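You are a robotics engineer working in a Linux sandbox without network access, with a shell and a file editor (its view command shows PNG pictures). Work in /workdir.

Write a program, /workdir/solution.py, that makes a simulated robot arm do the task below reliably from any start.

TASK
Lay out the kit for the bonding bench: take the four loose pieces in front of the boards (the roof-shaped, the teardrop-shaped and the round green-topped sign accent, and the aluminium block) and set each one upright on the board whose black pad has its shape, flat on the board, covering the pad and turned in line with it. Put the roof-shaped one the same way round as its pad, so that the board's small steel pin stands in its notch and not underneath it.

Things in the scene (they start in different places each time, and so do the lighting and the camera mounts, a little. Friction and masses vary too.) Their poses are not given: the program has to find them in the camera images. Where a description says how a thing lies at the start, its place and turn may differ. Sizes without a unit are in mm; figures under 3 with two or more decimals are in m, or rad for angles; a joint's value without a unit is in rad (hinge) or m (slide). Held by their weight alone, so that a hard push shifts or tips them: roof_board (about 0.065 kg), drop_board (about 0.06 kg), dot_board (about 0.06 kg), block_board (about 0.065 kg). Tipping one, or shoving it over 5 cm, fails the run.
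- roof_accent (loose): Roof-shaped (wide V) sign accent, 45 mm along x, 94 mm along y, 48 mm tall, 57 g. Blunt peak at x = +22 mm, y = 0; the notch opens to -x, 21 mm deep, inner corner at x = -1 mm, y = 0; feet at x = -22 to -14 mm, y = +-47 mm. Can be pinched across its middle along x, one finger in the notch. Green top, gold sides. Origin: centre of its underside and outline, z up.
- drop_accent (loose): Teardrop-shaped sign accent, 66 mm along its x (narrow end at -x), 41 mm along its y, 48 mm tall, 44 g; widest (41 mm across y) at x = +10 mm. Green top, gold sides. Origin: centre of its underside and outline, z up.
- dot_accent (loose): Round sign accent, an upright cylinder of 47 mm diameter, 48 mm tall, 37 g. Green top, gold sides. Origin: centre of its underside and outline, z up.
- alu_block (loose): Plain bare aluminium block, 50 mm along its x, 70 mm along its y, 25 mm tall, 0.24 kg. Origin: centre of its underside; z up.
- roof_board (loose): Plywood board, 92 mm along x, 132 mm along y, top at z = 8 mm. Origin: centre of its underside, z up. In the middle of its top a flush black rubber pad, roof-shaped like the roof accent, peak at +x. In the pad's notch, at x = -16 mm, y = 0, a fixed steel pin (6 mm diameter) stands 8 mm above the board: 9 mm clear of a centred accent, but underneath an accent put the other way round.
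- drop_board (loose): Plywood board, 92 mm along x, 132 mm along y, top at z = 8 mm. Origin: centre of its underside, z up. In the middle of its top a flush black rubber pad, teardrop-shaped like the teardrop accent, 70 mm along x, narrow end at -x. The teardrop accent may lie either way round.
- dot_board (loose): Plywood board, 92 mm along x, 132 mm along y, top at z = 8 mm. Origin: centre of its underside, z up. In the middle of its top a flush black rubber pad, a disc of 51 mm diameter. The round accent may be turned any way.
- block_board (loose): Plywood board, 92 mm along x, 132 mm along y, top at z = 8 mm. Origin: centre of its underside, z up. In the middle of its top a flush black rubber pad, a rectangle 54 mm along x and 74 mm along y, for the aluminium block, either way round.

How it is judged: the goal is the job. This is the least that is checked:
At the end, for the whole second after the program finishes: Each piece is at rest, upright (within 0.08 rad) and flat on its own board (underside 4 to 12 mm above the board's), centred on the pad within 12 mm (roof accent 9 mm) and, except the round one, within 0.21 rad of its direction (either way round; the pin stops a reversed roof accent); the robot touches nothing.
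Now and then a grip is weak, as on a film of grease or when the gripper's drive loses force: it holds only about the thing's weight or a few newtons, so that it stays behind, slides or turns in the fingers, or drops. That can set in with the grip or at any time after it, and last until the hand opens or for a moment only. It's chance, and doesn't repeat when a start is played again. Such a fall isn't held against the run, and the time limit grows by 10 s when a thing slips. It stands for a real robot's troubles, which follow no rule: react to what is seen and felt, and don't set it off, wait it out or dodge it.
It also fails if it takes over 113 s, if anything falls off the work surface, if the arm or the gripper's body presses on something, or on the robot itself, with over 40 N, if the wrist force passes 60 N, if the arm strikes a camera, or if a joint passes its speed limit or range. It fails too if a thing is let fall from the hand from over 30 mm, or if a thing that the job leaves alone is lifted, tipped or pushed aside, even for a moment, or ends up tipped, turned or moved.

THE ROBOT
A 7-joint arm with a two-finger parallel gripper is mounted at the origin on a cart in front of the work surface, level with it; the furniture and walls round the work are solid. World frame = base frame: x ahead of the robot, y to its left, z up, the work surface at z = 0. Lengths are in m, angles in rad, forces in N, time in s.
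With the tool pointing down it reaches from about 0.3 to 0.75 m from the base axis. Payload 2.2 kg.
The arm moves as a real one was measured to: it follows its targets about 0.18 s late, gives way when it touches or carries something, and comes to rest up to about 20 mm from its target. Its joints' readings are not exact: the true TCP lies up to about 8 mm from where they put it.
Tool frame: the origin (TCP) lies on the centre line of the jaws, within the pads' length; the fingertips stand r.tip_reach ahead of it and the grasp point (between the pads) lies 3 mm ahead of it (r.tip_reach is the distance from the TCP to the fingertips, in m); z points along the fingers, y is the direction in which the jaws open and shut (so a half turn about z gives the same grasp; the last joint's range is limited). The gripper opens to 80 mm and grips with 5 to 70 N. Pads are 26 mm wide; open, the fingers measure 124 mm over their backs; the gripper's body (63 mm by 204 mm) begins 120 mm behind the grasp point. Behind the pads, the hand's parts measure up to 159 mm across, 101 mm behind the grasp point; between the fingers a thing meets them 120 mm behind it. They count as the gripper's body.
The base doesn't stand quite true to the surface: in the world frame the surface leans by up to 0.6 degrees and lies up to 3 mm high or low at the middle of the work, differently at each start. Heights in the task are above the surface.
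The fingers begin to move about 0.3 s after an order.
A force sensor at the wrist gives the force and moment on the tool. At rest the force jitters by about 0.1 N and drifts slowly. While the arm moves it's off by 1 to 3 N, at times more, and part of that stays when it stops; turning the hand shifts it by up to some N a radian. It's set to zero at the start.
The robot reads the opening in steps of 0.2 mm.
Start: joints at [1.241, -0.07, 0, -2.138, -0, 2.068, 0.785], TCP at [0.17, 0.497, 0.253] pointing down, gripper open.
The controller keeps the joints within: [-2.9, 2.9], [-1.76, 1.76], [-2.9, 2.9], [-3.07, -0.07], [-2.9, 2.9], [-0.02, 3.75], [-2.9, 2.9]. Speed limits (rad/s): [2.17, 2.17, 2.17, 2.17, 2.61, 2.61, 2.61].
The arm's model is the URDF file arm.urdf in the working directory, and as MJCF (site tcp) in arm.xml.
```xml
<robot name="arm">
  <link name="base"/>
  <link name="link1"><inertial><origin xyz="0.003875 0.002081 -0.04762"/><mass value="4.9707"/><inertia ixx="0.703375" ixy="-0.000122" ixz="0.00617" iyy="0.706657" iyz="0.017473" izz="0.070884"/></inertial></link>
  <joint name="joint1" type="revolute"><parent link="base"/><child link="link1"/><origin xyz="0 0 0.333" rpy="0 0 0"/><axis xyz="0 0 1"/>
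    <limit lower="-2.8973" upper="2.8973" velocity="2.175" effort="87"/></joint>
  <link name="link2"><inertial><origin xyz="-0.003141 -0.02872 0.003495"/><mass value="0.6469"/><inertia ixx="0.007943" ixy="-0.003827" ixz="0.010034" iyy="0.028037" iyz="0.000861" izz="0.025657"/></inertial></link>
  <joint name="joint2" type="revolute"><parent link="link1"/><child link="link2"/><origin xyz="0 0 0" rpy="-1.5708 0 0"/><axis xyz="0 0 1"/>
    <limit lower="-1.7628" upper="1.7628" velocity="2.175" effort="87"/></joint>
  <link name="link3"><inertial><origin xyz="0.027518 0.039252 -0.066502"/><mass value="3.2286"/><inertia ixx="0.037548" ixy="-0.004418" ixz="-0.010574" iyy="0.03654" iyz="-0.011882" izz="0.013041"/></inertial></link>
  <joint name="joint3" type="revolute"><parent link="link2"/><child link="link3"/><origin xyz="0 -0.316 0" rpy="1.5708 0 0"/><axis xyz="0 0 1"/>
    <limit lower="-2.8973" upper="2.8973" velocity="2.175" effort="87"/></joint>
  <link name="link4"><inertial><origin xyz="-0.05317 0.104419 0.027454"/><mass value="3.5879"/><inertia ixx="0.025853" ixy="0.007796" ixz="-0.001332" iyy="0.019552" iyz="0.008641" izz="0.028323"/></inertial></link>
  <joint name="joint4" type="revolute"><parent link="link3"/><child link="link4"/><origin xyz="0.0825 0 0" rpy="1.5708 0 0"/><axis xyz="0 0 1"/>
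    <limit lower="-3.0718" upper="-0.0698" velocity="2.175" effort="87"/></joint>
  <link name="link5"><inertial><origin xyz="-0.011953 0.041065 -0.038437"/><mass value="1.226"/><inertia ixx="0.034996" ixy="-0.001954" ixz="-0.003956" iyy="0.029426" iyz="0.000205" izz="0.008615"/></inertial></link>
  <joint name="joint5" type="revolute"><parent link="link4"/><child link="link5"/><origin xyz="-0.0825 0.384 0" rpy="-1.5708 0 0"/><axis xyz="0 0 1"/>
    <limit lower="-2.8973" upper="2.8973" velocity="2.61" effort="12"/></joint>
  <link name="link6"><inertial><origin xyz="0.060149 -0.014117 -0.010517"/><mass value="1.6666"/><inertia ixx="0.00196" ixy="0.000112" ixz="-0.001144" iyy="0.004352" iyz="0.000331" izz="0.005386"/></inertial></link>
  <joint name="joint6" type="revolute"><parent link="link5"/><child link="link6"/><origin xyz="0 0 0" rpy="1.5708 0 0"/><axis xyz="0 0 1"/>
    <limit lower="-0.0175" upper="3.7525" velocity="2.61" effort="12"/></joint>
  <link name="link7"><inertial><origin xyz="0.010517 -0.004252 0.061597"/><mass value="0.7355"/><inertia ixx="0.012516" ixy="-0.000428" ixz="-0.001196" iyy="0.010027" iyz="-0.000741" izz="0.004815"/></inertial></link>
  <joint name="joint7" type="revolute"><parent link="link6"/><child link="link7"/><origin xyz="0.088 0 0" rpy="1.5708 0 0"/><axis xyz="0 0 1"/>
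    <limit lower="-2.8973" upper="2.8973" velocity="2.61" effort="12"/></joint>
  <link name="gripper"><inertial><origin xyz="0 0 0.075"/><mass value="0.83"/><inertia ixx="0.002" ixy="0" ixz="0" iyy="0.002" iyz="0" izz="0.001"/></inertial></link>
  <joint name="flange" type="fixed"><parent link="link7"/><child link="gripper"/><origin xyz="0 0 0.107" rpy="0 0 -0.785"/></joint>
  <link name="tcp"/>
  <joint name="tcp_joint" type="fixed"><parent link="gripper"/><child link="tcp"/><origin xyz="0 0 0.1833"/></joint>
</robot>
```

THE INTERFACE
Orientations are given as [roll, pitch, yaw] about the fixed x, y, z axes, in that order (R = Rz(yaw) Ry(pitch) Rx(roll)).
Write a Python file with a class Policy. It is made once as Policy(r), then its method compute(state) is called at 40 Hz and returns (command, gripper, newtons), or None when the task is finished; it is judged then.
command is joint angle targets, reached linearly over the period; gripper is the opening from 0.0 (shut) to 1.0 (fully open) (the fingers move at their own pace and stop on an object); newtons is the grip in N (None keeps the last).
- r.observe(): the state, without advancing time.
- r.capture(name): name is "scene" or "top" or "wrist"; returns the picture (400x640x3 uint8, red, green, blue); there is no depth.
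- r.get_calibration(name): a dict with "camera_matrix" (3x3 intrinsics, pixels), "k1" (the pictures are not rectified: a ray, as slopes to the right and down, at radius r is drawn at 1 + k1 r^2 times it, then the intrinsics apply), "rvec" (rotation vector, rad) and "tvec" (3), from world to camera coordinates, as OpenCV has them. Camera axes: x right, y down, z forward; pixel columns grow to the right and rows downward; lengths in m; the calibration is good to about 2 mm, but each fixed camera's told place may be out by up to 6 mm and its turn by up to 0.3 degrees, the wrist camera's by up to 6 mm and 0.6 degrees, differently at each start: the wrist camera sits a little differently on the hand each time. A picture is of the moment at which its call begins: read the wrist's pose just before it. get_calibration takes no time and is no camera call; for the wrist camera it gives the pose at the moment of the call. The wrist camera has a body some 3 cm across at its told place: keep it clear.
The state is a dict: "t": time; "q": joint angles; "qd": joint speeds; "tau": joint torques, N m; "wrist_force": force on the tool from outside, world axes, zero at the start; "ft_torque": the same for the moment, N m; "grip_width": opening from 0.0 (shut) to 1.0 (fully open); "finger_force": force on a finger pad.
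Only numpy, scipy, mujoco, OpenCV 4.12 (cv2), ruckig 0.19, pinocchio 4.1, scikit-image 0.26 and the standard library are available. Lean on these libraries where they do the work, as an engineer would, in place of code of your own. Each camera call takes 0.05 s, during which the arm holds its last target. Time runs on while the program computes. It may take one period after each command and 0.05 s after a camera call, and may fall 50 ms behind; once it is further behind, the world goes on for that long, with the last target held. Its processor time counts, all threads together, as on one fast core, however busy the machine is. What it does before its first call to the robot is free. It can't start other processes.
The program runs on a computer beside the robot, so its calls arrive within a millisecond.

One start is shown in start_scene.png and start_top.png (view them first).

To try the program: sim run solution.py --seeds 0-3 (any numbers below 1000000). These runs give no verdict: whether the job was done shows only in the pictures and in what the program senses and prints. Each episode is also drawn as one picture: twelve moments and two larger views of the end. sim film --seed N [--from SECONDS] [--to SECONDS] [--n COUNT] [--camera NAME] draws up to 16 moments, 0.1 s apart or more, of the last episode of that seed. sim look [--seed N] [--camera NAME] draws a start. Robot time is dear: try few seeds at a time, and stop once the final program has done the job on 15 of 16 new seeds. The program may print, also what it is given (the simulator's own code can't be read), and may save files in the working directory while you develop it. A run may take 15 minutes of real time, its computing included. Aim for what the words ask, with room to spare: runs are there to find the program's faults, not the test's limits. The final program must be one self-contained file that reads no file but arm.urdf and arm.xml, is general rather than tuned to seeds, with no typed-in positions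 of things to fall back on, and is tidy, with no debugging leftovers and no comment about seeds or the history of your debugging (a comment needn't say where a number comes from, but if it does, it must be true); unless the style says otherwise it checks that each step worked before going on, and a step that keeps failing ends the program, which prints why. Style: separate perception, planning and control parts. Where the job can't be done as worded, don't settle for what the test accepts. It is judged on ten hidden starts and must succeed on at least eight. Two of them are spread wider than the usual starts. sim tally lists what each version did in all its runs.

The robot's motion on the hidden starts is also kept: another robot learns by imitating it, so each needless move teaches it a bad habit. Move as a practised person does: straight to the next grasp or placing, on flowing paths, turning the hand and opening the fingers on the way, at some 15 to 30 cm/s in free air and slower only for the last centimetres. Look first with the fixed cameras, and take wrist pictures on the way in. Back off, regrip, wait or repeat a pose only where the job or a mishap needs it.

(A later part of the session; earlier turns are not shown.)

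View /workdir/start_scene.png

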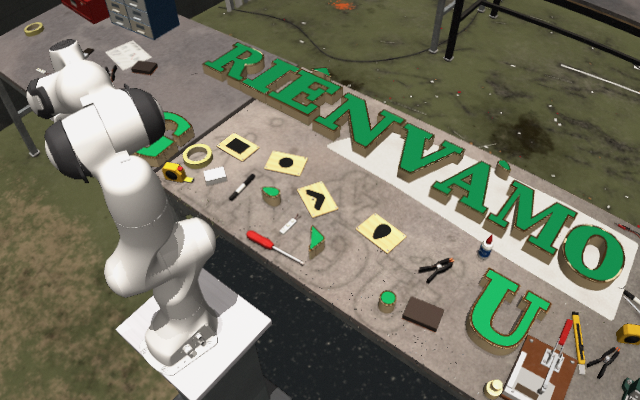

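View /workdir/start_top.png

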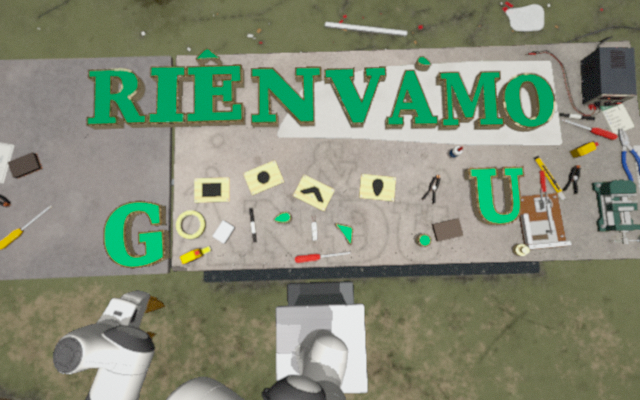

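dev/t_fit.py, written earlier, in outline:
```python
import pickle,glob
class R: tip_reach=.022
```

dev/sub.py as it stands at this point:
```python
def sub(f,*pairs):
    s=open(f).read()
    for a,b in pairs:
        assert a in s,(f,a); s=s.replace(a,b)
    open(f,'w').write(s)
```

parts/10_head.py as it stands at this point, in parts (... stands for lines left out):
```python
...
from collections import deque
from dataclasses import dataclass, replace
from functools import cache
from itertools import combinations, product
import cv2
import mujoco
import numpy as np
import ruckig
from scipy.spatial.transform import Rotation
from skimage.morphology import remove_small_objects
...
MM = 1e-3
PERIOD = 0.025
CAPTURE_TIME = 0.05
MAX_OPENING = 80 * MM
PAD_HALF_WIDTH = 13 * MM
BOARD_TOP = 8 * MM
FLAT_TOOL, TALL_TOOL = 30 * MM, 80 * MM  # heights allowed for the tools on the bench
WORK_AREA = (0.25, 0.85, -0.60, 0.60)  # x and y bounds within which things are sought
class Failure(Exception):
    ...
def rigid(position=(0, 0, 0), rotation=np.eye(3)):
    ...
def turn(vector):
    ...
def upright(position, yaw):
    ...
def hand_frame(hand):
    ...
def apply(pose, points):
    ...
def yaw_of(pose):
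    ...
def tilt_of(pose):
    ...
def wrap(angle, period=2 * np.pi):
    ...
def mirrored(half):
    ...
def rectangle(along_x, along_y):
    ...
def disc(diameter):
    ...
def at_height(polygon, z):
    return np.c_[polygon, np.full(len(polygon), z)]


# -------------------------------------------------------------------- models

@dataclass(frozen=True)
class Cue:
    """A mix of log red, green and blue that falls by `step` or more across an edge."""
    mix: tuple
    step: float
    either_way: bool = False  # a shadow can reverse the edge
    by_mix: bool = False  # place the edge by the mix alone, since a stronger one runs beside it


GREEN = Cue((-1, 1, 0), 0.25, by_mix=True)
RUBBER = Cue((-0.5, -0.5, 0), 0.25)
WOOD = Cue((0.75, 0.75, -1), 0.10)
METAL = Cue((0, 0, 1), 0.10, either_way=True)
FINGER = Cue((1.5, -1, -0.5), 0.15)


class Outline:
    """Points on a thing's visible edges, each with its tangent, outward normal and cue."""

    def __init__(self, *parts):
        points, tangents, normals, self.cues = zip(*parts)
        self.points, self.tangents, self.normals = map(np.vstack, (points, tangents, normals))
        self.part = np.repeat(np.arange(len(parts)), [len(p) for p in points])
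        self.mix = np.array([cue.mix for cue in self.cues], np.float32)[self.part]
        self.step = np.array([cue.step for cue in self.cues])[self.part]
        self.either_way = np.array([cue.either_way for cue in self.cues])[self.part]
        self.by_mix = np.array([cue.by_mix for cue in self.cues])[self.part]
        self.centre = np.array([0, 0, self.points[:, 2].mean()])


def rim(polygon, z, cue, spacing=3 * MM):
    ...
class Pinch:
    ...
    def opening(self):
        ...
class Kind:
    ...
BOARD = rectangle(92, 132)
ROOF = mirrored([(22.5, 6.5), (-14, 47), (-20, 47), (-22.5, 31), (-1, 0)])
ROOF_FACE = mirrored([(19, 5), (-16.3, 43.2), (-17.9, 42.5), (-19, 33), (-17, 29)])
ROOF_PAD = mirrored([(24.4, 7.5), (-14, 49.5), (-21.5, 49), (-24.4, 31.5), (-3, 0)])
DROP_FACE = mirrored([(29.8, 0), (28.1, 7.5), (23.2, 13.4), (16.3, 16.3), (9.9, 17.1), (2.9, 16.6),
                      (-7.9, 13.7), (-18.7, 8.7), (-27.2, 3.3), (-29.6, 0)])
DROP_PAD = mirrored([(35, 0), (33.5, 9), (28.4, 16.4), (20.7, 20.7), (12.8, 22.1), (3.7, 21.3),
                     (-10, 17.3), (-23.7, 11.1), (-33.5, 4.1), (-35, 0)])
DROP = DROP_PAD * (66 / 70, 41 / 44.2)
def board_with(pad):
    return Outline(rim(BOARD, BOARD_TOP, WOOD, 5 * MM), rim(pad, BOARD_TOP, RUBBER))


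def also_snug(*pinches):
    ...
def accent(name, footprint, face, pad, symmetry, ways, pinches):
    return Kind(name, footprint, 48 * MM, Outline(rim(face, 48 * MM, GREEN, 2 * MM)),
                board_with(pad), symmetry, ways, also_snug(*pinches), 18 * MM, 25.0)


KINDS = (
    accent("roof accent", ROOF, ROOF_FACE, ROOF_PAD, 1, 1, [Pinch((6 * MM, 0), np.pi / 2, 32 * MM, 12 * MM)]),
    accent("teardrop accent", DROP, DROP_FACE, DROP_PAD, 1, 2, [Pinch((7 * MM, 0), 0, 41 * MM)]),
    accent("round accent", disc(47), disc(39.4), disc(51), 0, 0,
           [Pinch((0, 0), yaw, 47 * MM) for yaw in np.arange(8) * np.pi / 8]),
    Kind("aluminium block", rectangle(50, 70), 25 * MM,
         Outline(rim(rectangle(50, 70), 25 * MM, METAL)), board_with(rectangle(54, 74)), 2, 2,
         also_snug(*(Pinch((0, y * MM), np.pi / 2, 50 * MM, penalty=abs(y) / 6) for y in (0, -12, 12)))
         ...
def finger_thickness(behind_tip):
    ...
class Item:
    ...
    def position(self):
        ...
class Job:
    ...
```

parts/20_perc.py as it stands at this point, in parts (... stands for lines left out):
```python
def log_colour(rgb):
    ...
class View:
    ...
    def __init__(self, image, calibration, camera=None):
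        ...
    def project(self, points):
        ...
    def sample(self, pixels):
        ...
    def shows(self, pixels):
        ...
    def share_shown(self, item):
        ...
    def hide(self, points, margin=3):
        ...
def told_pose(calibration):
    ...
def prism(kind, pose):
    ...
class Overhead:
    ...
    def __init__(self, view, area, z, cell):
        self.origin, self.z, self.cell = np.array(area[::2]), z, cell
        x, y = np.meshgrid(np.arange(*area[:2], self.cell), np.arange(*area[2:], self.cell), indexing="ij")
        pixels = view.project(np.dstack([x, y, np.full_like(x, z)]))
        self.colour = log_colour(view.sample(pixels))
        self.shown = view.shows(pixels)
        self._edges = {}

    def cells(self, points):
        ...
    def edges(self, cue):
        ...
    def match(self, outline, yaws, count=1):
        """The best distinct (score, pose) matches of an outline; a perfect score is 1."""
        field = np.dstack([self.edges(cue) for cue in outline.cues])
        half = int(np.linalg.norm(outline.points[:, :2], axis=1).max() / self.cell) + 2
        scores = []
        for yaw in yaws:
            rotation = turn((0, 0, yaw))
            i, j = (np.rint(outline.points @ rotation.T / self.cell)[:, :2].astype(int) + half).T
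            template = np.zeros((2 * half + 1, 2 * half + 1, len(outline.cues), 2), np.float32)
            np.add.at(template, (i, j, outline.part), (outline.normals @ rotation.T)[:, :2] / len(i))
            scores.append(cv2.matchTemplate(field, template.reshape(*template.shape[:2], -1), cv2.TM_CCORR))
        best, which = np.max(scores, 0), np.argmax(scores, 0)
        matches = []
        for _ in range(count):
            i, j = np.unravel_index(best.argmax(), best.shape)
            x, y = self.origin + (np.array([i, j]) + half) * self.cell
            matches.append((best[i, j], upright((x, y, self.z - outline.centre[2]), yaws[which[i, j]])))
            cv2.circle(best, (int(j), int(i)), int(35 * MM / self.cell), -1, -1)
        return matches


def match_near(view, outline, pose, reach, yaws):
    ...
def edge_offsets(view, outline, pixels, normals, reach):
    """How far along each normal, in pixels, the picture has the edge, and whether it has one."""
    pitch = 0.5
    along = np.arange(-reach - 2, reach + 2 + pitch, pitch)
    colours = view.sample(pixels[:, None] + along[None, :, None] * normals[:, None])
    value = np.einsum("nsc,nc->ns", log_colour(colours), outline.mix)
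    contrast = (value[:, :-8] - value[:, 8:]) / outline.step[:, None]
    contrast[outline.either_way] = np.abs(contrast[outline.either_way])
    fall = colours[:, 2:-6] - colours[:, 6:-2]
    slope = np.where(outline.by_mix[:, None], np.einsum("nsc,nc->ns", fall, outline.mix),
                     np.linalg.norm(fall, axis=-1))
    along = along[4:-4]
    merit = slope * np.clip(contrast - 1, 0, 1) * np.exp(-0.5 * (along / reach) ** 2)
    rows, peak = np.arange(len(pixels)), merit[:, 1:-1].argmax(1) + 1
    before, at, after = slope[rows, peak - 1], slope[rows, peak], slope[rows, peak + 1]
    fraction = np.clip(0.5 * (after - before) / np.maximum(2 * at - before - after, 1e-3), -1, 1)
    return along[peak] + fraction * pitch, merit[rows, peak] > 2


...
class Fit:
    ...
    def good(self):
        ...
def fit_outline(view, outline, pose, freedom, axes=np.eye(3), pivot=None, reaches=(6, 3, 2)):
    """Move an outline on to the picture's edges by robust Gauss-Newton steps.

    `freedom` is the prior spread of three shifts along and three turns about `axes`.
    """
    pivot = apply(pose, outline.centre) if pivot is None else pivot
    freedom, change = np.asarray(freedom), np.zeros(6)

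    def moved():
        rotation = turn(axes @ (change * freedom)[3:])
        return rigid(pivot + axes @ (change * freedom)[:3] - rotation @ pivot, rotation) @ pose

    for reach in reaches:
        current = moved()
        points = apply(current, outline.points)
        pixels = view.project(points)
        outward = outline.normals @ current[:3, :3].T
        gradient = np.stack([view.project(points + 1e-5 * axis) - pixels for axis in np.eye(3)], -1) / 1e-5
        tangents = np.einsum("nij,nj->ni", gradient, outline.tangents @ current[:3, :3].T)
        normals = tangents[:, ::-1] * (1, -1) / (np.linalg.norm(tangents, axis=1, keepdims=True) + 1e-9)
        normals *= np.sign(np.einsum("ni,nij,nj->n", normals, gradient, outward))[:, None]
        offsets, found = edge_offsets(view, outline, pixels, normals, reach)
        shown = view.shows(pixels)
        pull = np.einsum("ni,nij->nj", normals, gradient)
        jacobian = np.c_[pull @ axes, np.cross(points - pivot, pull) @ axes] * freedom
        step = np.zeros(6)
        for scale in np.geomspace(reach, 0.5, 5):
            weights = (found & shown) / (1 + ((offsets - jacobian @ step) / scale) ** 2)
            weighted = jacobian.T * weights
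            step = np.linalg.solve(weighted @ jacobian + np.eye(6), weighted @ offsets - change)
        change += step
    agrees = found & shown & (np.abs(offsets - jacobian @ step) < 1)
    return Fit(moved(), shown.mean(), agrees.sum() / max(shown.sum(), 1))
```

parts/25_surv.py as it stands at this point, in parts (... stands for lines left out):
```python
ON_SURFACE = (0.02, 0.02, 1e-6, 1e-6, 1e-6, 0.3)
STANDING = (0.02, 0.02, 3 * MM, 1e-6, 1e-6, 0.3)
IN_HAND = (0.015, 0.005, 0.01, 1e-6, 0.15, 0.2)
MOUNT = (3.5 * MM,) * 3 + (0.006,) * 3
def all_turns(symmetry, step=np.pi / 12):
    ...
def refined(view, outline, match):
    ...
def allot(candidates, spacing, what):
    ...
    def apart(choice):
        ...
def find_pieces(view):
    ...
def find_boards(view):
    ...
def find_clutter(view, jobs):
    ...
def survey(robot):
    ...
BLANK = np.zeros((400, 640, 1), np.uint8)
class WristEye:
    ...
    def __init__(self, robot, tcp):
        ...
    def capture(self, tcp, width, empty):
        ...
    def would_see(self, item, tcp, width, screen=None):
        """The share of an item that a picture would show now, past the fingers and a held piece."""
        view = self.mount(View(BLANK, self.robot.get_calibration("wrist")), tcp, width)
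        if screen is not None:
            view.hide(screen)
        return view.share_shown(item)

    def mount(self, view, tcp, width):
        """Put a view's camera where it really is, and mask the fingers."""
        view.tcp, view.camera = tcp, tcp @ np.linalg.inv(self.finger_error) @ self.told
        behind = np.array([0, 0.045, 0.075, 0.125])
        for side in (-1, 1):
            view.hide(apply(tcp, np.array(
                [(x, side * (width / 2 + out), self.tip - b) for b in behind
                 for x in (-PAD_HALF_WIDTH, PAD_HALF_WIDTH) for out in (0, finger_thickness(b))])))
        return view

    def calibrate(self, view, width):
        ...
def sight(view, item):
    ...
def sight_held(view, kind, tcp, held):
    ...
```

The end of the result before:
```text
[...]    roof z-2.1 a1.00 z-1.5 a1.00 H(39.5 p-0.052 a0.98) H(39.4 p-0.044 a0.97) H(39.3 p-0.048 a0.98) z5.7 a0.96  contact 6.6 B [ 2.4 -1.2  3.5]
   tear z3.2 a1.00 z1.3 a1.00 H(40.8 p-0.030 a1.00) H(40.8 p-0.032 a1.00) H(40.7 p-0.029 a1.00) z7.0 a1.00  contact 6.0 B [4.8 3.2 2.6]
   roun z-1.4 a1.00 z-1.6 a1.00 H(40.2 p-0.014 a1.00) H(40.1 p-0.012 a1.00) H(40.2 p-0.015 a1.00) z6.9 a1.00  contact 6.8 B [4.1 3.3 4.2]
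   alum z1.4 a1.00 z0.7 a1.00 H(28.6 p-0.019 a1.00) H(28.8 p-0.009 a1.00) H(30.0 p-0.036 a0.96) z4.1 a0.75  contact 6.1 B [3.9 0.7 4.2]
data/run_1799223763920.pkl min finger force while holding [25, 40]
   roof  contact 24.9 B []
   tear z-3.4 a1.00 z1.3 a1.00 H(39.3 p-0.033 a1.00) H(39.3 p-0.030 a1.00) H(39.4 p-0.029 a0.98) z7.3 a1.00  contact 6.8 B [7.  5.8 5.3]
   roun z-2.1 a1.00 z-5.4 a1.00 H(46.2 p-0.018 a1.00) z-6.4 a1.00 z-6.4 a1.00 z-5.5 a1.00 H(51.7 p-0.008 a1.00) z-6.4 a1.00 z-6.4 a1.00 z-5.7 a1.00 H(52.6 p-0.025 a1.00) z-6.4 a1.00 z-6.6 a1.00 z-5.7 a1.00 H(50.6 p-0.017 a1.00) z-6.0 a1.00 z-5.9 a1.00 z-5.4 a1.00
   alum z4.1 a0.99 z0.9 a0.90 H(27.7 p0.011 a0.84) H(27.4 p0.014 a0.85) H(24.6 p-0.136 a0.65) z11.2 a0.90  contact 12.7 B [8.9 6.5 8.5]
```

```bash
cd /workdir; python3 dev/show.py data/run_1799223709553.pkl; cp pics/p.png pics/p1.png; python3 - <<'E'
import sys; sys.path.insert(0,'dev')
from t_fit import *
ims=[]
for f in sorted(glob.glob('data/run_*'))[1:]:
    log,pics,fits=pickle.load(open(f,'rb'))
    for n,px,seen,ag,pose,name,fr in fits:
        if name==['alum']:
            c=np.clip(px.mean(0).astype(int),(75,75),(565,325)); im=cv2.resize(pics[n]['im'][c[1]-75:c[1]+75,c[0]-75:c[0]+75,::-1],None,fx=2.1,fy=2.1,interpolation=cv2.INTER_CUBIC)
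            for u in (px-c+75.5)*2.1: cv2.circle(im,tuple(map(int,u)),0,(255,0,255))
            ims.append(im)
ims+=[ims[0]*0]*(-len(ims)%6)
cv2.imwrite('pics/m.png',np.vstack([np.hstack(ims[i:i+6]) for i in range(0,len(ims),6)]))
E
```

View /workdir/pics/m.png

View /workdir/pics/p1.png

```text
1.8 tear s0.38 a1.00 [406.6 277.3   0.8] y-2.018 | Btear s0.47 a0.78 [648.7  69.7  -1.2] y-0.489 | 
2.2 tear s1.00 a1.00 [407.4 277.4  -1.6] y-1.946 | Btear s0.67 a0.72 [648.1  71.1  -1.7] y-0.482 | 
3.6 tear s0.67 a1.00 [ 5.4 -0.4 44.5] y-1.931 HELD p-0.048 | Btear s0.26 a0.77 [647.   73.9  -1. ] y-0.482 | 
4.9 tear s0.68 a1.00 [ 4.  -0.4 45.5] y-0.696 HELD p-0.074 | 
5.2 tear s0.68 a1.00 [ 3.9 -0.4 45.6] y-0.493 HELD p-0.077 | Btear s0.40 a0.98 [653.3  73.1  -5.8] y-0.471 | 
6.9 tear s1.00 a1.00 [652.2  73.6   6.6] y-0.473 | Btear s0.38 a1.00 [652.6  73.7  -5.1] y-0.467 | 
7.5 roof s0.94 a1.00 [496.7 160.1  -6.2] y1.283 | Broof s0.34 a0.78 [721.9 -64.1   1.5] y-0.429 | 
8.0 roof s1.00 a0.98 [498.  159.2  -4. ] y1.282 | 
9.4 roof s0.62 a0.98 [-2.8 -7.6 38.7] y1.327 HELD p-0.048 | 
10.9 roof s0.61 a1.00 [-2.8 -7.6 39.3] y-0.225 HELD p-0.041 | Broof s0.46 a0.88 [723.  -65.3  -4.2] y-0.437 | 
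11.1 roof s0.61 a0.98 [-3.  -7.6 39.2] y-0.413 HELD p-0.045 | Broof s0.39 a0.90 [722.4 -64.4  -5.4] y-0.438 | 
13.0 roof s1.00 a0.97 [724.6 -64.8   3.8] y-0.449 | Broof s0.33 a0.91 [722.1 -63.4  -5.1] y-0.437 | 
14.4 alum s0.60 a0.79 [ 499.3 -309.3   -3.4] y1.456 | Balum s1.00 a0.99 [ 613.7 -209.3   -8.5] y-3.033 | 
14.6 alum s1.00 a0.93 [ 500.3 -309.7   -4.2] y1.456 | Balum s1.00 a0.98 [ 615.  -208.6   -8.8] y-3.030 | 
16.0 alum s0.60 a0.83 [ 1.2 -0.3 28.1] y1.462 HELD p0.009 | Balum s0.93 a0.94 [ 615.  -207.5   -6.4] y-3.025 | 
16.6 alum s0.60 a0.73 [ 1.9 -0.3 27. ] y1.240 HELD p0.027 | Balum s1.00 a0.93 [ 615.9 -206.9   -8.3] y-3.032 | 
17.5 alum s0.60 a0.98 [ 0.2 -0.2 29.3] y0.115 HELD p-0.011 | Balum s0.38 a0.92 [ 614.5 -206.    -6.4] y-3.030 | 
19.0 alum s1.00 a0.96 [ 615.5 -205.9    3.5] y0.113 | Balum s0.39 a0.91 [ 614.3 -205.6   -5.4] y-3.027 | 
19.8 roun s0.49 a1.00 [ 472.4 -136.6   -1.7] y-0.032 | 
20.1 roun s1.00 a1.00 [ 473.4 -135.8   -5.9] y-0.013 | 
21.6 roun s0.67 a1.00 [-2.3 -0.  39. ] y-0.015 HELD p-0.000 | 
23.1 roun s0.66 a1.00 [-2.1 -0.  38.9] y0.034 HELD p0.002 | Broun s0.61 a0.83 [557.7 323.6  -1. ] y-0.350 | 
23.7 roun s0.67 a1.00 [-2.5 -0.  39.4] y0.040 HELD p-0.004 | Broun s0.52 a0.95 [554.6 323.4  -4.1] y-0.365 | 
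25.4 roun s1.00 a1.00 [555.1 324.3   6.9] y0.046 | Broun s0.54 a0.87 [554.9 323.4  -2. ] y-0.374 | 
25.9
```

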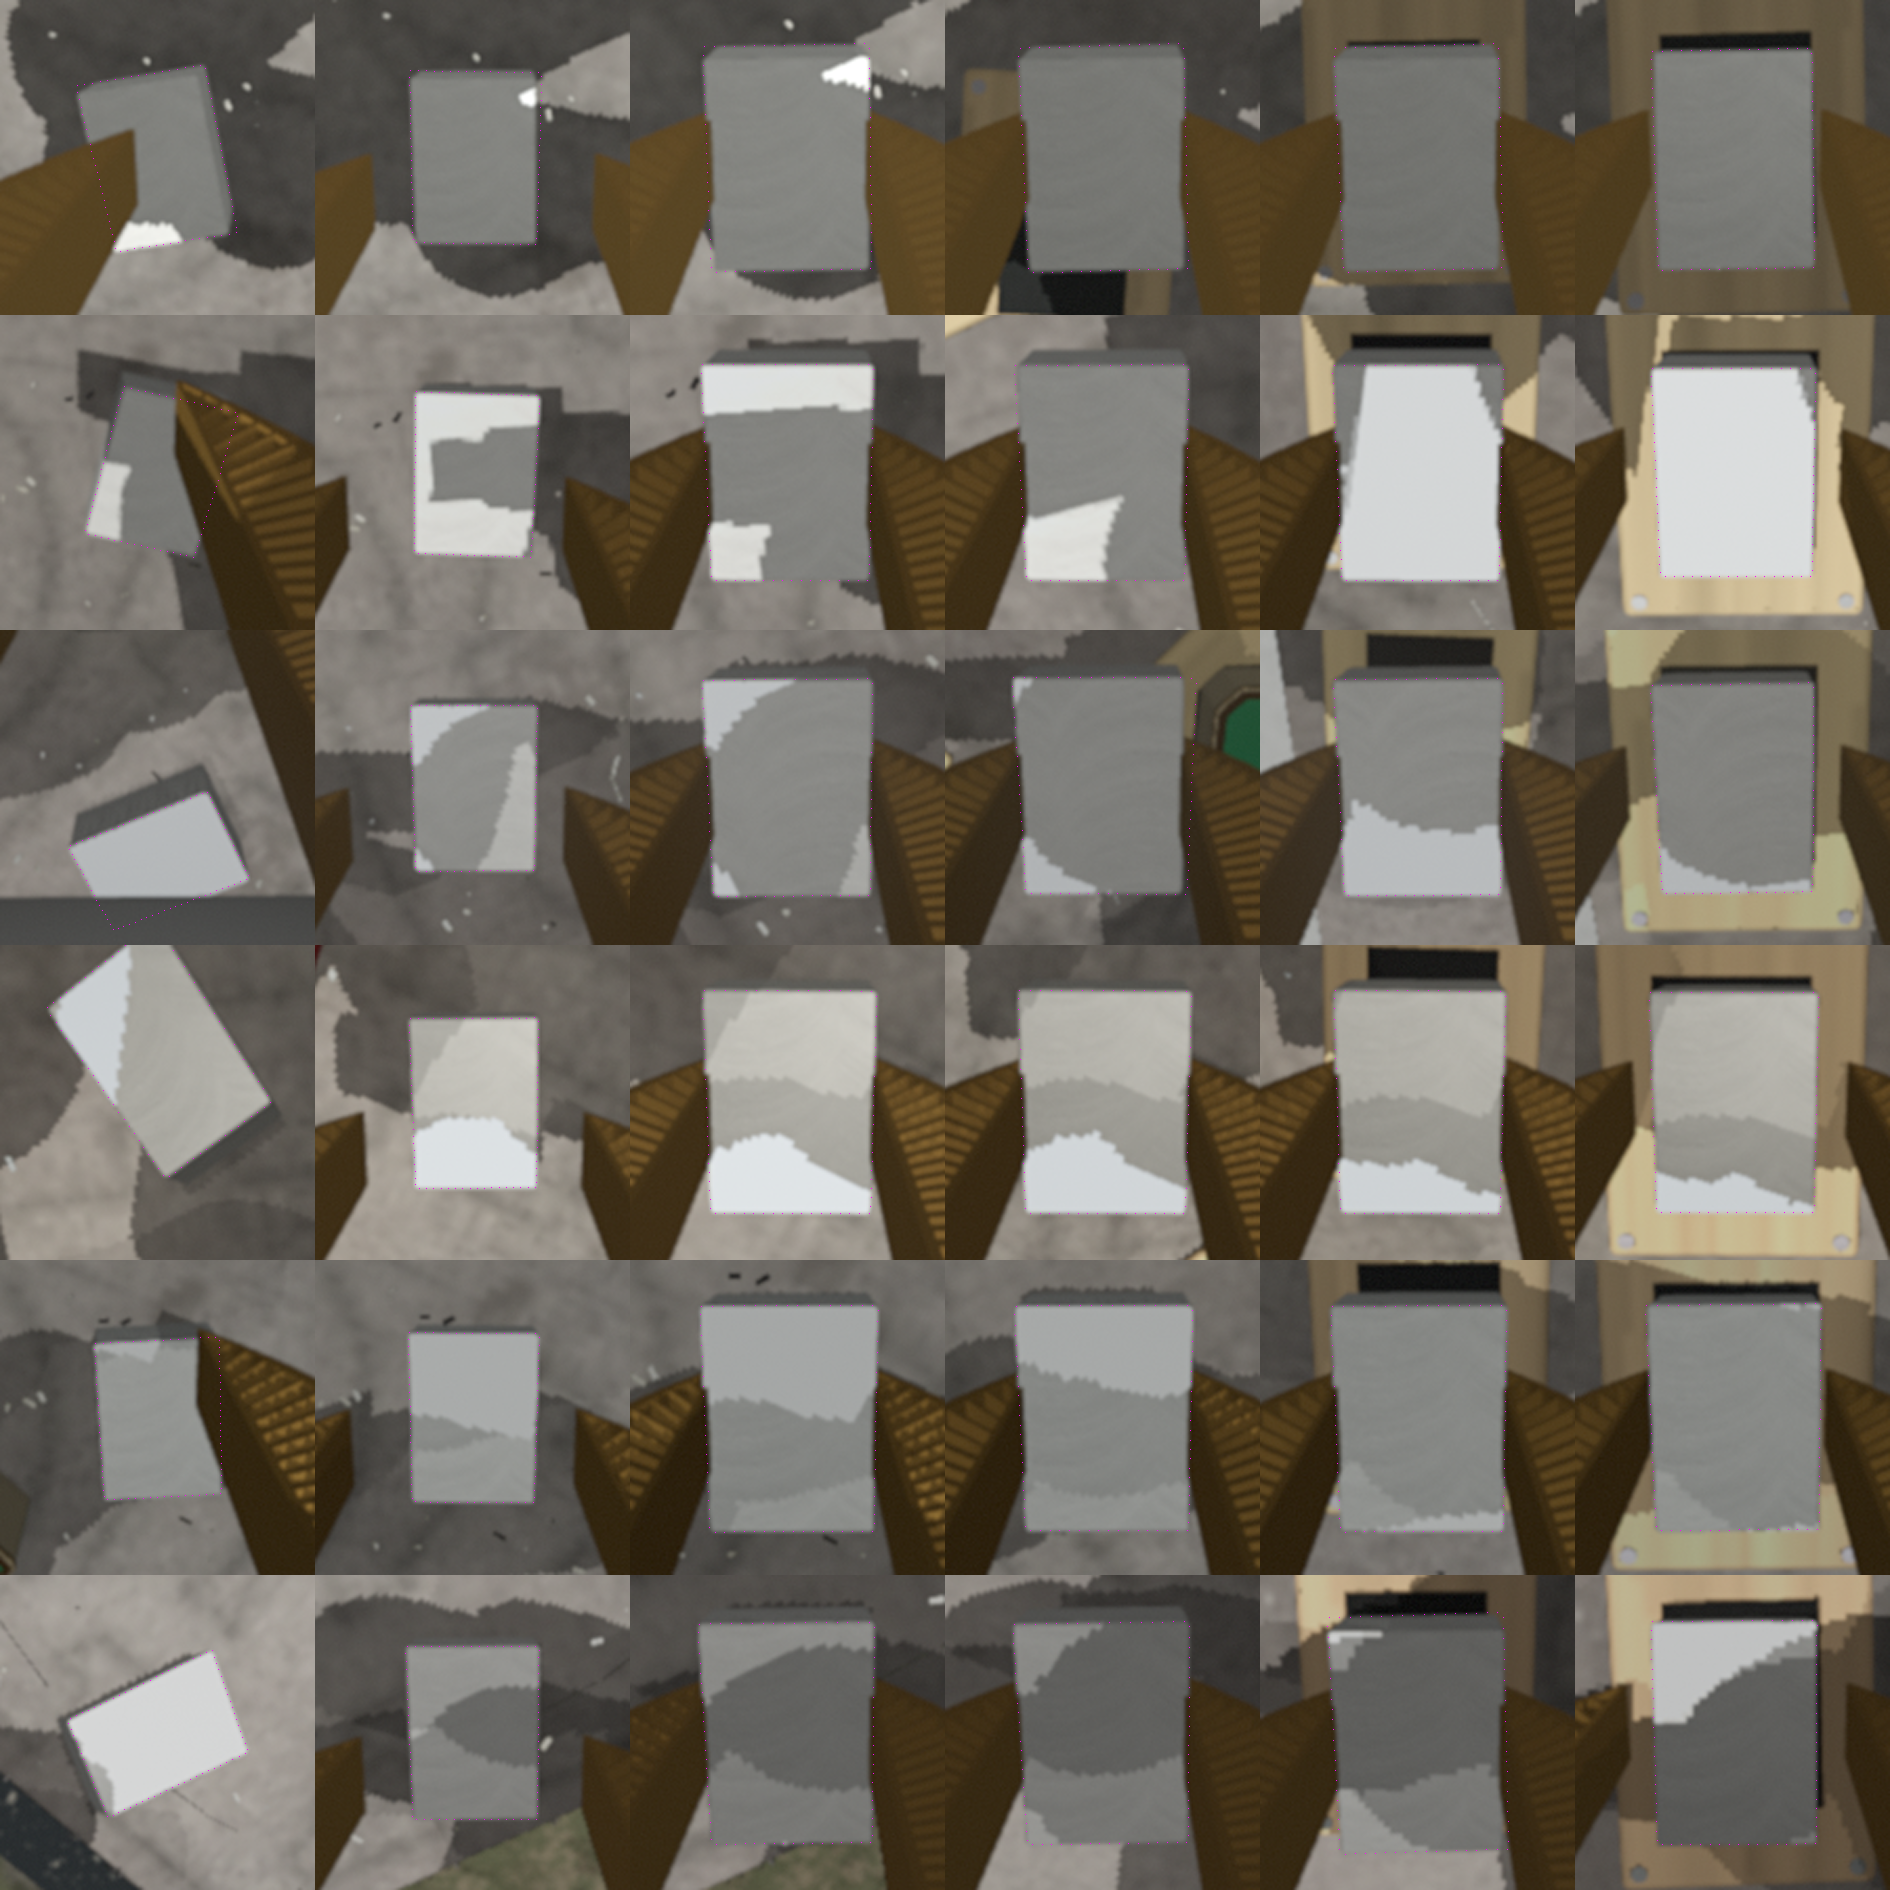

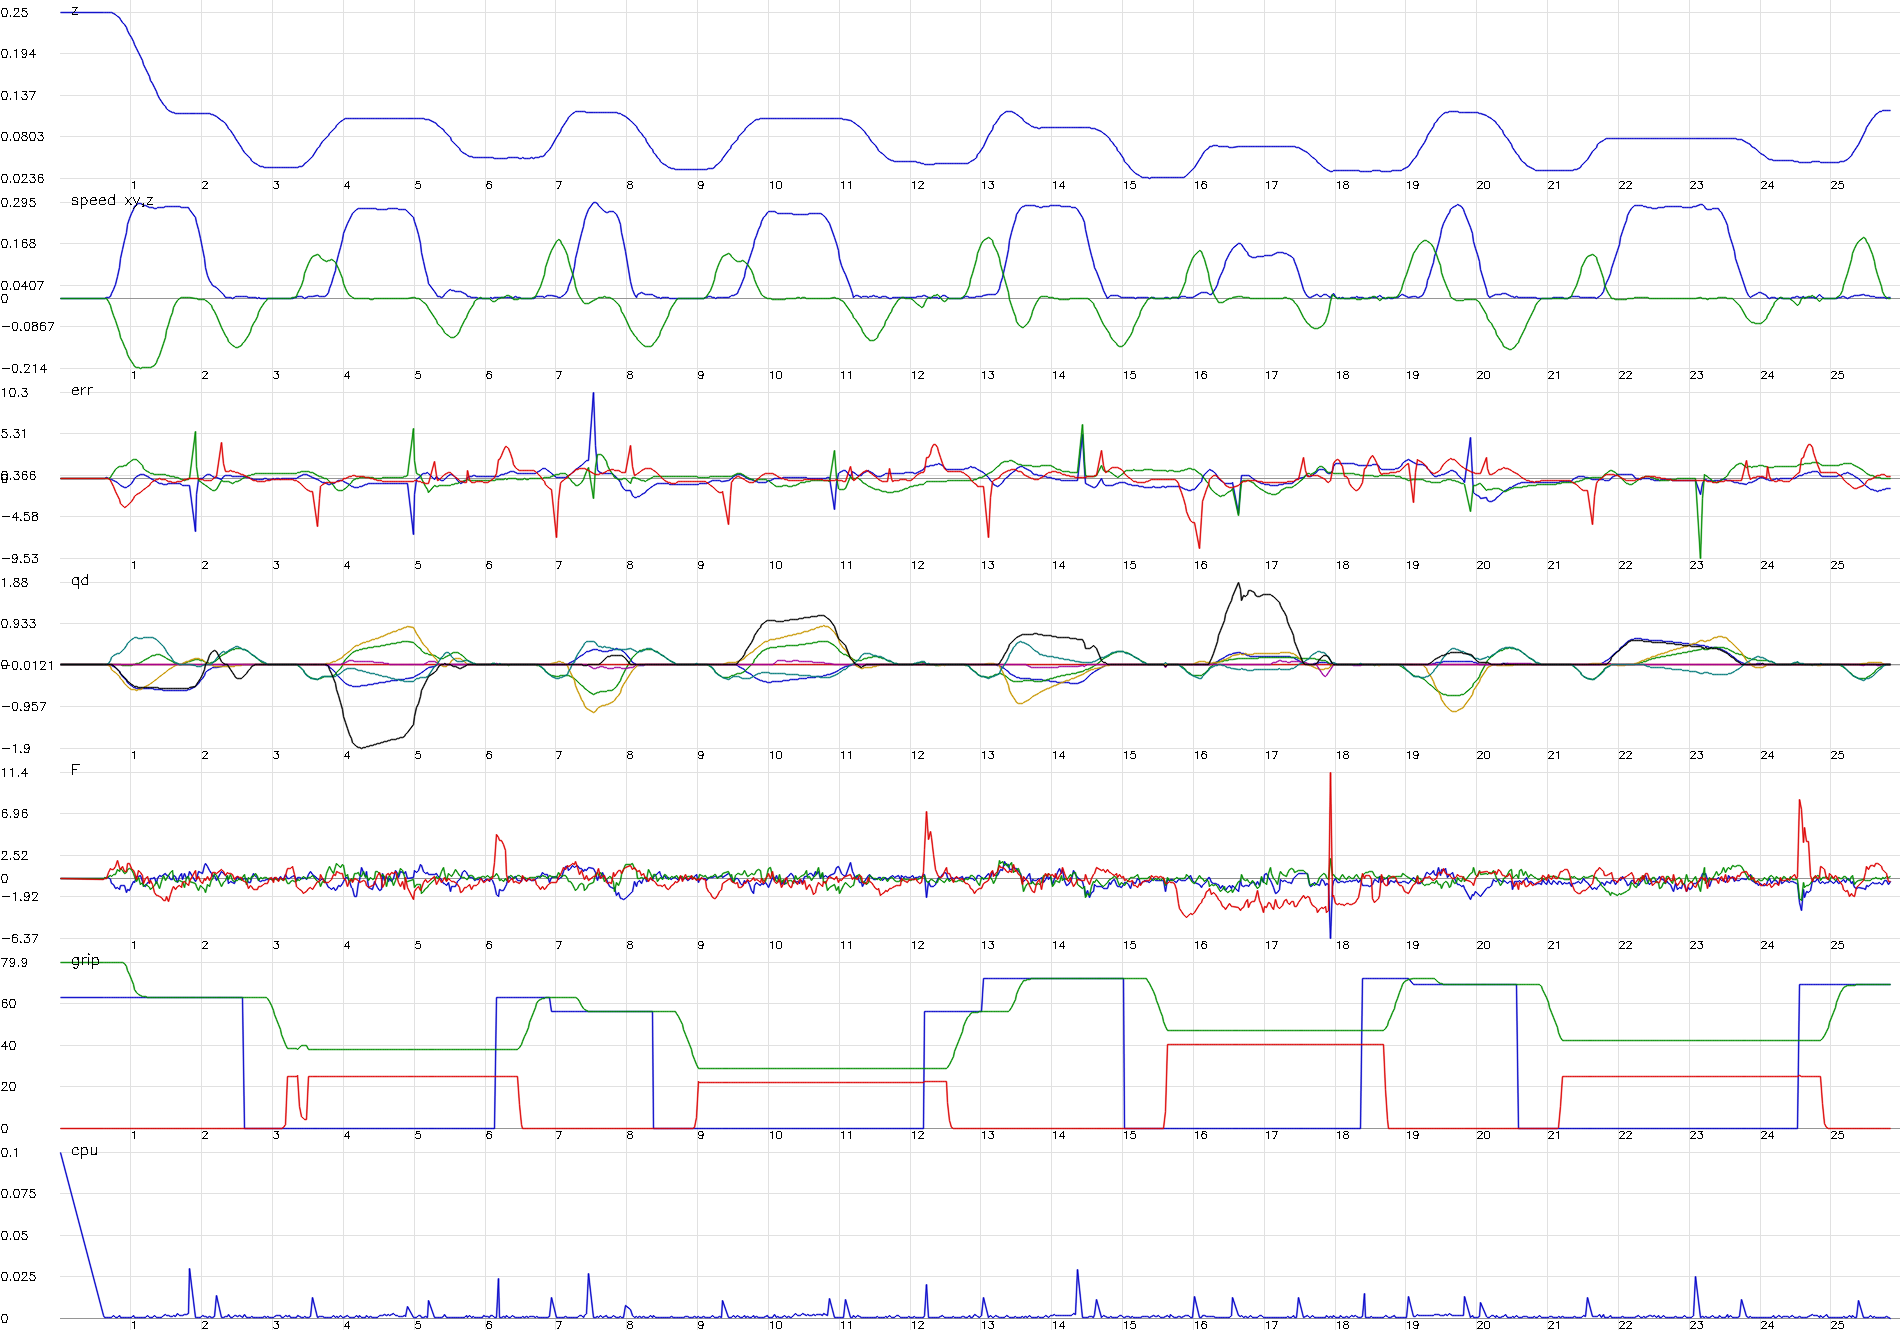

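```bash
cd /workdir; python3 - <<'E'
import sys; sys.path.insert(0,'dev'); from sub import sub
sub('parts/10_head.py',
('''    """Points on a thing's visible edges, each with its tangent, outward normal and cue."""

    def __init__(self, *parts):
        points, tangents, normals, self.cues = zip(*parts)
''','''    """Points on a thing's edges, each with its tangent, outward normal and cue.

    The `foot` is a lower edge, seen only where the side above it faces the camera.
    """

    def __init__(self, *parts, foot=None):
        self.cues = [cue for *_, cue in parts]
        parts = parts + (foot,) if foot else parts
        points, tangents, normals, cues = zip(*parts)
'''),
("for cue in self.cues], np.float32)","for cue in cues], np.float32)"),("for cue in self.cues])[self.part]","for cue in cues])[self.part]"),
("        self.centre = np.array([0, 0, self.points[:, 2].mean()])","        self.on_top = self.part < len(self.cues)\n        self.centre = np.array([0, 0, self.points[self.on_top, 2].mean()])"),
("rim(pad, BOARD_TOP, RUBBER))","rim(pad, BOARD_TOP, RUBBER),\n                   foot=rim(BOARD, 0, WOOD, 8 * MM))"),
("Outline(rim(rectangle(50, 70), 25 * MM, METAL)), board_with","Outline(rim(BLOCK, 25 * MM, METAL), foot=rim(BLOCK, 0, METAL)),\n         board_with"),
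('block", rectangle(50, 70)','block", BLOCK'),("ROOF = ","BLOCK = rectangle(50, 70)\nROOF = "))
sub('parts/20_perc.py',
('''            i, j = (np.rint(outline.points @ rotation.T / self.cell)[:, :2].astype(int) + half).T
''','''            i, j = (np.rint(points @ rotation.T / self.cell)[:, :2].astype(int) + half).T
'''),("(i, j, outline.part), (outline.normals @ rotation.T)","(i, j, part), (normals @ rotation.T)"),
("        scores = []\n","        points, normals, part = (values[outline.on_top] for values in (outline.points, outline.normals, outline.part))\n        scores = []\n"),
('''    merit = slope * np.clip(contrast - 1, 0, 1) * np.exp(-0.5 * (along / reach) ** 2)
    rows, peak = np.arange(len(pixels)), merit[:, 1:-1].argmax(1) + 1
''','''    merit = np.sqrt(np.maximum(slope, 0)) * np.clip(contrast - 1, 0, 1) * np.exp(-(along / reach) ** 2)
    merit[:, 1:-1] *= (slope[:, 1:-1] >= slope[:, :-2]) & (slope[:, 1:-1] >= slope[:, 2:])
    rows, peak = np.arange(len(pixels)), merit[:, 1:-1].argmax(1) + 1
'''),("merit[rows, peak] > 2","merit[rows, peak] > 0.3"),
("        shown = view.shows(pixels)\n","        facing = np.einsum(\"ni,ni->n\", outward, view.camera[:3, 3] - points) > 0.03\n        shown = view.shows(pixels) & (outline.on_top | facing)\n"),
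('''    agrees = found & shown & (np.abs(offsets - jacobian @ step) < 1)
    return Fit(moved(), shown.mean(), agrees.sum() / max(shown.sum(), 1))''',
'''    agrees = found & shown & (np.abs(offsets - jacobian @ step) < 1)
    agreement = max(agrees[which].sum() / max(shown[which].sum(), 1)
                    for which in (outline.on_top, outline.on_top != facing))
    return Fit(moved(), shown[outline.on_top].mean(), agreement)'''))
s=open('parts/20_perc.py').read()
s=s.replace('''    agreement = max(agrees[which].sum() / max(shown[which].sum(), 1)
                    for which in (outline.on_top, outline.on_top != facing))
    return Fit(moved(), shown[outline.on_top].mean(), agreement)''','''    return Fit(moved(), shown[outline.on_top].mean(), min(agrees.sum() / max(shown[outline.on_top].sum(), 1), 1))''')
open('parts/20_perc.py','w').write(s)
sub('parts/25_surv.py',("        return view\n\n    def calibrate","        view.hide(apply(tcp, at_height(rectangle(63, 204), 3 * MM - 0.12)))\n        return view\n\n    def calibrate"))
E
cat > dev/t_fit2.py <<'E'
import sys; sys.path.insert(0,'dev')
from t_fit import *
import t_fit
D={}
for f in sorted(glob.glob('data/run_*')):
    log,pics,fits=pickle.load(open(f,'rb')); print(f)
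    for key in ['alum']+['B'+k for k in KN]:
        s=key+' '; o=KN[key[1:]].board if key[0]=='B' else KN[key].top; seenn=set()
        for n,px,seen,ag,pose,name,fr in fits:
            if name!=[key] or n in seenn: continue
            seenn.add(n); p=pics[n]; v=mk(p); inh=fr[4]>.01
            if key[0]=='B':
                for m,_,_,_,ps,nm,_ in fits:
                    if m==n and nm==[key[1:]]: v.hide(prism(KN[key[1:]],ps))
            if inh:
                g=fit_outline(v,o,upright(apply(pose,o.centre)-o.centre,yaw_of(pose)),(.01,.01,.005,1e-6,1e-6,.1),p['tcp'][:3,:3]); h=np.linalg.inv(p['tcp'])@g.pose; s+=f"H({h[0,3]*1e3:.1f},{h[2,3]*1e3:.1f} a{g.agreement:.2f}) "
            else:
                it=Item(o,upright((*pose[:2,3]+[.006,-.005],-.003+.008*(key=='alum' and len(seenn)>3)),yaw_of(pose)+.05)); 
                _,st=match_near(v,o,it.pose,.025,yaw_of(it.pose)+np.linspace(-.24,.24,5)); g=fit_outline(v,o,st,STANDING)
                s+=f"{g.pose[:3,3]*1e3}s{g.seen:.1f}a{g.agreement:.2f} "
        print('  ',s[:230])
E
python3 dev/t_fit2.py
```

```text
data/run_1799223614917.pkl
   alum [ 488.  -103.6   -2.2]s0.6a1.00 [ 488.4 -105.7   -0.7]s1.0a1.00 H(-0.4,27.2 a1.00) H(-0.5,27.5 a0.88) H(-0.6,28.1 a1.00) [688.6 222.2   5.2]s1.0a1.00 
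   Broof [ 562.6 -337.4   -4.6]s1.0a0.91 [ 563.6 -336.3   -6.4]s0.4a0.96 [ 563.5 -335.8   -5. ]s0.3a1.00 
   Btear [666.1  47.5  -6.6]s1.0a0.89 [663.5  47.5  -5.4]s0.5a1.00 [663.6  47.8  -5.2]s0.4a1.00 
   Broun [ 652.7 -123.3   -4.2]s1.0a0.86 [ 654.3 -121.5   -4.6]s1.0a0.96 [ 654.5 -119.6   -5.1]s0.6a0.99 [ 654.7 -119.7   -5.4]s0.5a1.00 
   Balum [687.6 221.9  -5.6]s0.4a0.96 [686.7 222.7  -5. ]s0.4a0.97 
data/run_1799223696908.pkl
   alum [494.3  78.5  -3.6]s0.8a1.00 [494.7  78.5  -2.9]s1.0a1.00 H(-0.5,31.1 a0.60) H(-2.7,33.3 a0.92) H(-3.5,34.6 a0.92) [ 619.  -377.4    4.3]s0.8a0.94 
   Broof [ 701.2 -164.3   -7.7]s0.5a0.94 [ 699.8 -161.7   -5.3]s1.0a0.78 [ 697.5 -159.3   -6.1]s0.4a0.90 [ 697.8 -158.8   -5.8]s0.3a0.67 
   Btear [709.3  47.9  -6. ]s0.5a1.00 [707.   49.5  -1.5]s0.8a0.72 [706.1  51.8  -4.7]s0.5a0.93 [705.9  52.   -4.5]s0.4a0.91 
   Broun [554.7 343.3  -2. ]s0.9a0.83 [554.4 343.3  -3. ]s0.8a1.00 [552.6 344.1  -2. ]s0.5a0.81 [553.3 344.1  -4.3]s0.8a0.98 [550.7 343.6  -5.9]s0.5a0.95 [550.6 343.9  -5.8]s0.5a0.87 
   Balum [ 618.5 -375.1   -2.7]s0.2a1.00 [ 618.6 -375.4   -6.4]s0.3a0.84 [ 618.3 -374.6   -6.1]s0.5a0.85 
data/run_1799223709553.pkl
   alum [ 498.7 -309.5   -4.4]s0.6a1.00 [ 500.4 -309.7   -3.9]s1.0a1.00 H(0.8,28.6 a1.00) H(0.6,28.7 a1.00) H(1.3,27.8 a1.00) [ 615.6 -205.6    3.2]s1.0a1.00 
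   Broof [722.7 -67.9  -3.1]s0.1a0.96 [723.  -65.4  -4.7]s0.5a0.86 [722.4 -64.4  -5.3]s0.4a0.90 [722.2 -63.4  -5. ]s0.3a0.93 
   Btear [650.   68.4  -2.8]s0.3a0.71 [648.7  69.9  -3. ]s0.7a0.71 [648.6  71.9  -3. ]s0.2a0.75 [653.3  73.1  -6. ]s0.4a1.00 [652.6  73.7  -4.9]s0.4a1.00 
   Broun [556.  324.6  -1.9]s0.2a0.74 [554.6 323.4  -4.3]s0.5a0.93 [554.9 323.4  -1.9]s0.5a0.89 
   Balum [ 613.7 -209.3   -8.5]s1.0a1.00 [ 615.  -208.4   -9. ]s1.0a1.00 [ 615.  -207.2   -6.6]s0.9a0.96 [ 615.9 -206.7   -8.4]s1.0a0.95 [ 614.5 -206.1   -5.7]s0.4a1.00 [ 614.3 -205.7   -5.3]s0.4a0.91 
data/run_1799223711742.pkl
   alum [ 453.1 -336.5   -3.1]s0.4a0.37 [ 420.6 -359.1    0.7]s1.0a1.00 H(0.2,27.9 a1.00) H(0.0,28.3 a1.00) H(4.0,22.1 a0.92) [719.1 -88.1   6.3]s1.0a0.85 
   Broof [ 545.1 -214.7    3.6]s0.9a0.99 [ 549.6 -218.6   -0.7]s0.6a0.85 [ 548.8 -217.6   -0.2]s0.7a0.78 [ 545.1 -218.1   -3.2]s0.3a0.95 [ 544.6 -217.9   -5.3]s0.4a0.94 [ 544.9 -217.7   -2.5]s0.3a0.96 
   Btear [585.1  93.3   4.3]s0.4a0.98 [594.5  87.3  -3.2]s0.3a1.00 [594.7  87.5  -3.9]s0.4a0.97 [593.3  88.8  -3.4]s0.4a0.93 
   Broun [598.4 236.4  -3. ]s0.0a0.50 [582.6 239.1  -3. ]s0.0a0.00 [602.2 273.1  -3.2]s0.3a1.00 [600.8 273.5  -4.1]s0.5a0.99 [600.6 273.5  -3.9]s0.5a0.96 
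   Balum [720.3 -90.6  -3. ]s0.5a1.00 [718.  -89.5  -3.7]s0.4a0.97 [718.2 -88.3  -3.6]s0.4a0.96 
data/run_1799223714092.pkl
   alum [439.2 -18.9  -7.5]s0.9a1.00 [438.7 -18.2  -3.2]s1.0a0.97 H(1.9,27.0 a1.00) H(1.9,26.9 a0.96) H(1.1,28.1 a1.00) [694.   80.3   4.6]s1.0a0.88 
   Broof [566.  357.5  -2.9]s0.8a0.97 [565.1 358.   -8. ]s0.3a0.91 [565.3 358.2  -3.8]s0.4a0.80 [563.3 354.8  -6.8]s0.5a0.96 [566.  352.9  -6.1]s0.5a0.97 [565.  353.9  -5.6]s0.4a0.93 [564.9 353.8  -5.8]s0.4a0.95 [564.2 354.1  -5.3]s0
   Btear [ 649.2 -116.5   -7.4]s1.0a0.97 [ 650.5 -112.3   -8. ]s0.5a0.97 [ 650.2 -111.8   -8. ]s0.4a0.93 
   Broun [ 562.8 -312.5   -8.7]s0.8a1.00 [ 565.5 -314.6   -9.6]s1.0a1.00 [ 565.5 -312.8   -8.2]s0.9a0.95 [ 565.4 -313.4   -8.8]s1.0a0.98 [ 563.7 -311.1   -9.7]s0.5a0.94 [ 564.  -310.9   -9.3]s0.5a0.90 
   Balum [697.9  76.4  -2.8]s0.6a0.71 [695.6  77.4  -3.7]s0.9a1.00 [693.1  78.9  -8.5]s0.4a0.99 [692.2  79.8  -5.6]s0.4a0.91 
data/run_1799223743492.pkl
   alum [ 493.6 -301.8   -0.1]s0.7a1.00 [ 494.1 -302.5   -0.1]s1.0a1.00 H(0.7,28.1 a1.00) H(0.7,28.8 a1.00) H(0.4,28.7 a0.96) [ 701.  -185.     6.5]s0.8a0.67 
   Broof [630.  194.8  -5.4]s0.8a0.80 [625.4 194.7  -8.8]s0.4a0.99 [626.1 195.4  -3.3]s0.3a0.91 
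   Btear [659.1  -9.3  -3.4]s1.0a0.74 [658.8  -7.3  -4.7]s0.5a1.00 [658.3  -6.7  -5.3]s0.4a1.00 
   Broun [551.6 379.7  -3.9]s0.7a0.97 [548.  377.8  -4.4]s0.6a0.77 [549.  378.6  -2.5]s0.5a0.90 
   Balum [ 701.8 -186.9   -3.8]s0.8a0.87 [ 700.6 -185.6   -7.2]s0.4a0.99 [ 701.  -184.3   -3.4]s0.4a0.83 
data/run_1799223763920.pkl
   alum [354.  419.8   3. ]s1.0a1.00 [353.7 422.2   0.7]s1.0a0.91 H(-1.4,28.2 a1.00) H(-1.1,27.8 a1.00) H(3.8,27.3 a0.57) [605.9 223.6  11.1]s1.0a0.90 
   Broof 
   Btear [ 655.1 -180.5   -2.4]s1.0a0.71 [ 655.2 -179.1   -2.2]s0.5a1.00 [ 655.3 -179.1   -2.7]s0.4a1.00 
   Broun [ 598.1 -399.3   -3.4]s0.6a0.90 [ 600.8 -400.6   -4.7]s1.0a0.77 [ 602.  -399.1   -3.8]s0.7a0.74 [ 599.5 -404.2   -5.5]s1.0a1.00 [ 600.3 -401.    -4.3]s1.0a0.76 [ 602.1 -399.4   -3.8]s0.8a0.78 [ 599.4 -404.1   -5.2]s1.0a1.00 
   Balum [602.8 218.1   0.9]s0.7a0.91 [604.6 220.2  -1.9]s0.4a0.99 [604.7 220.5   0.4]s0.5a0.94
```

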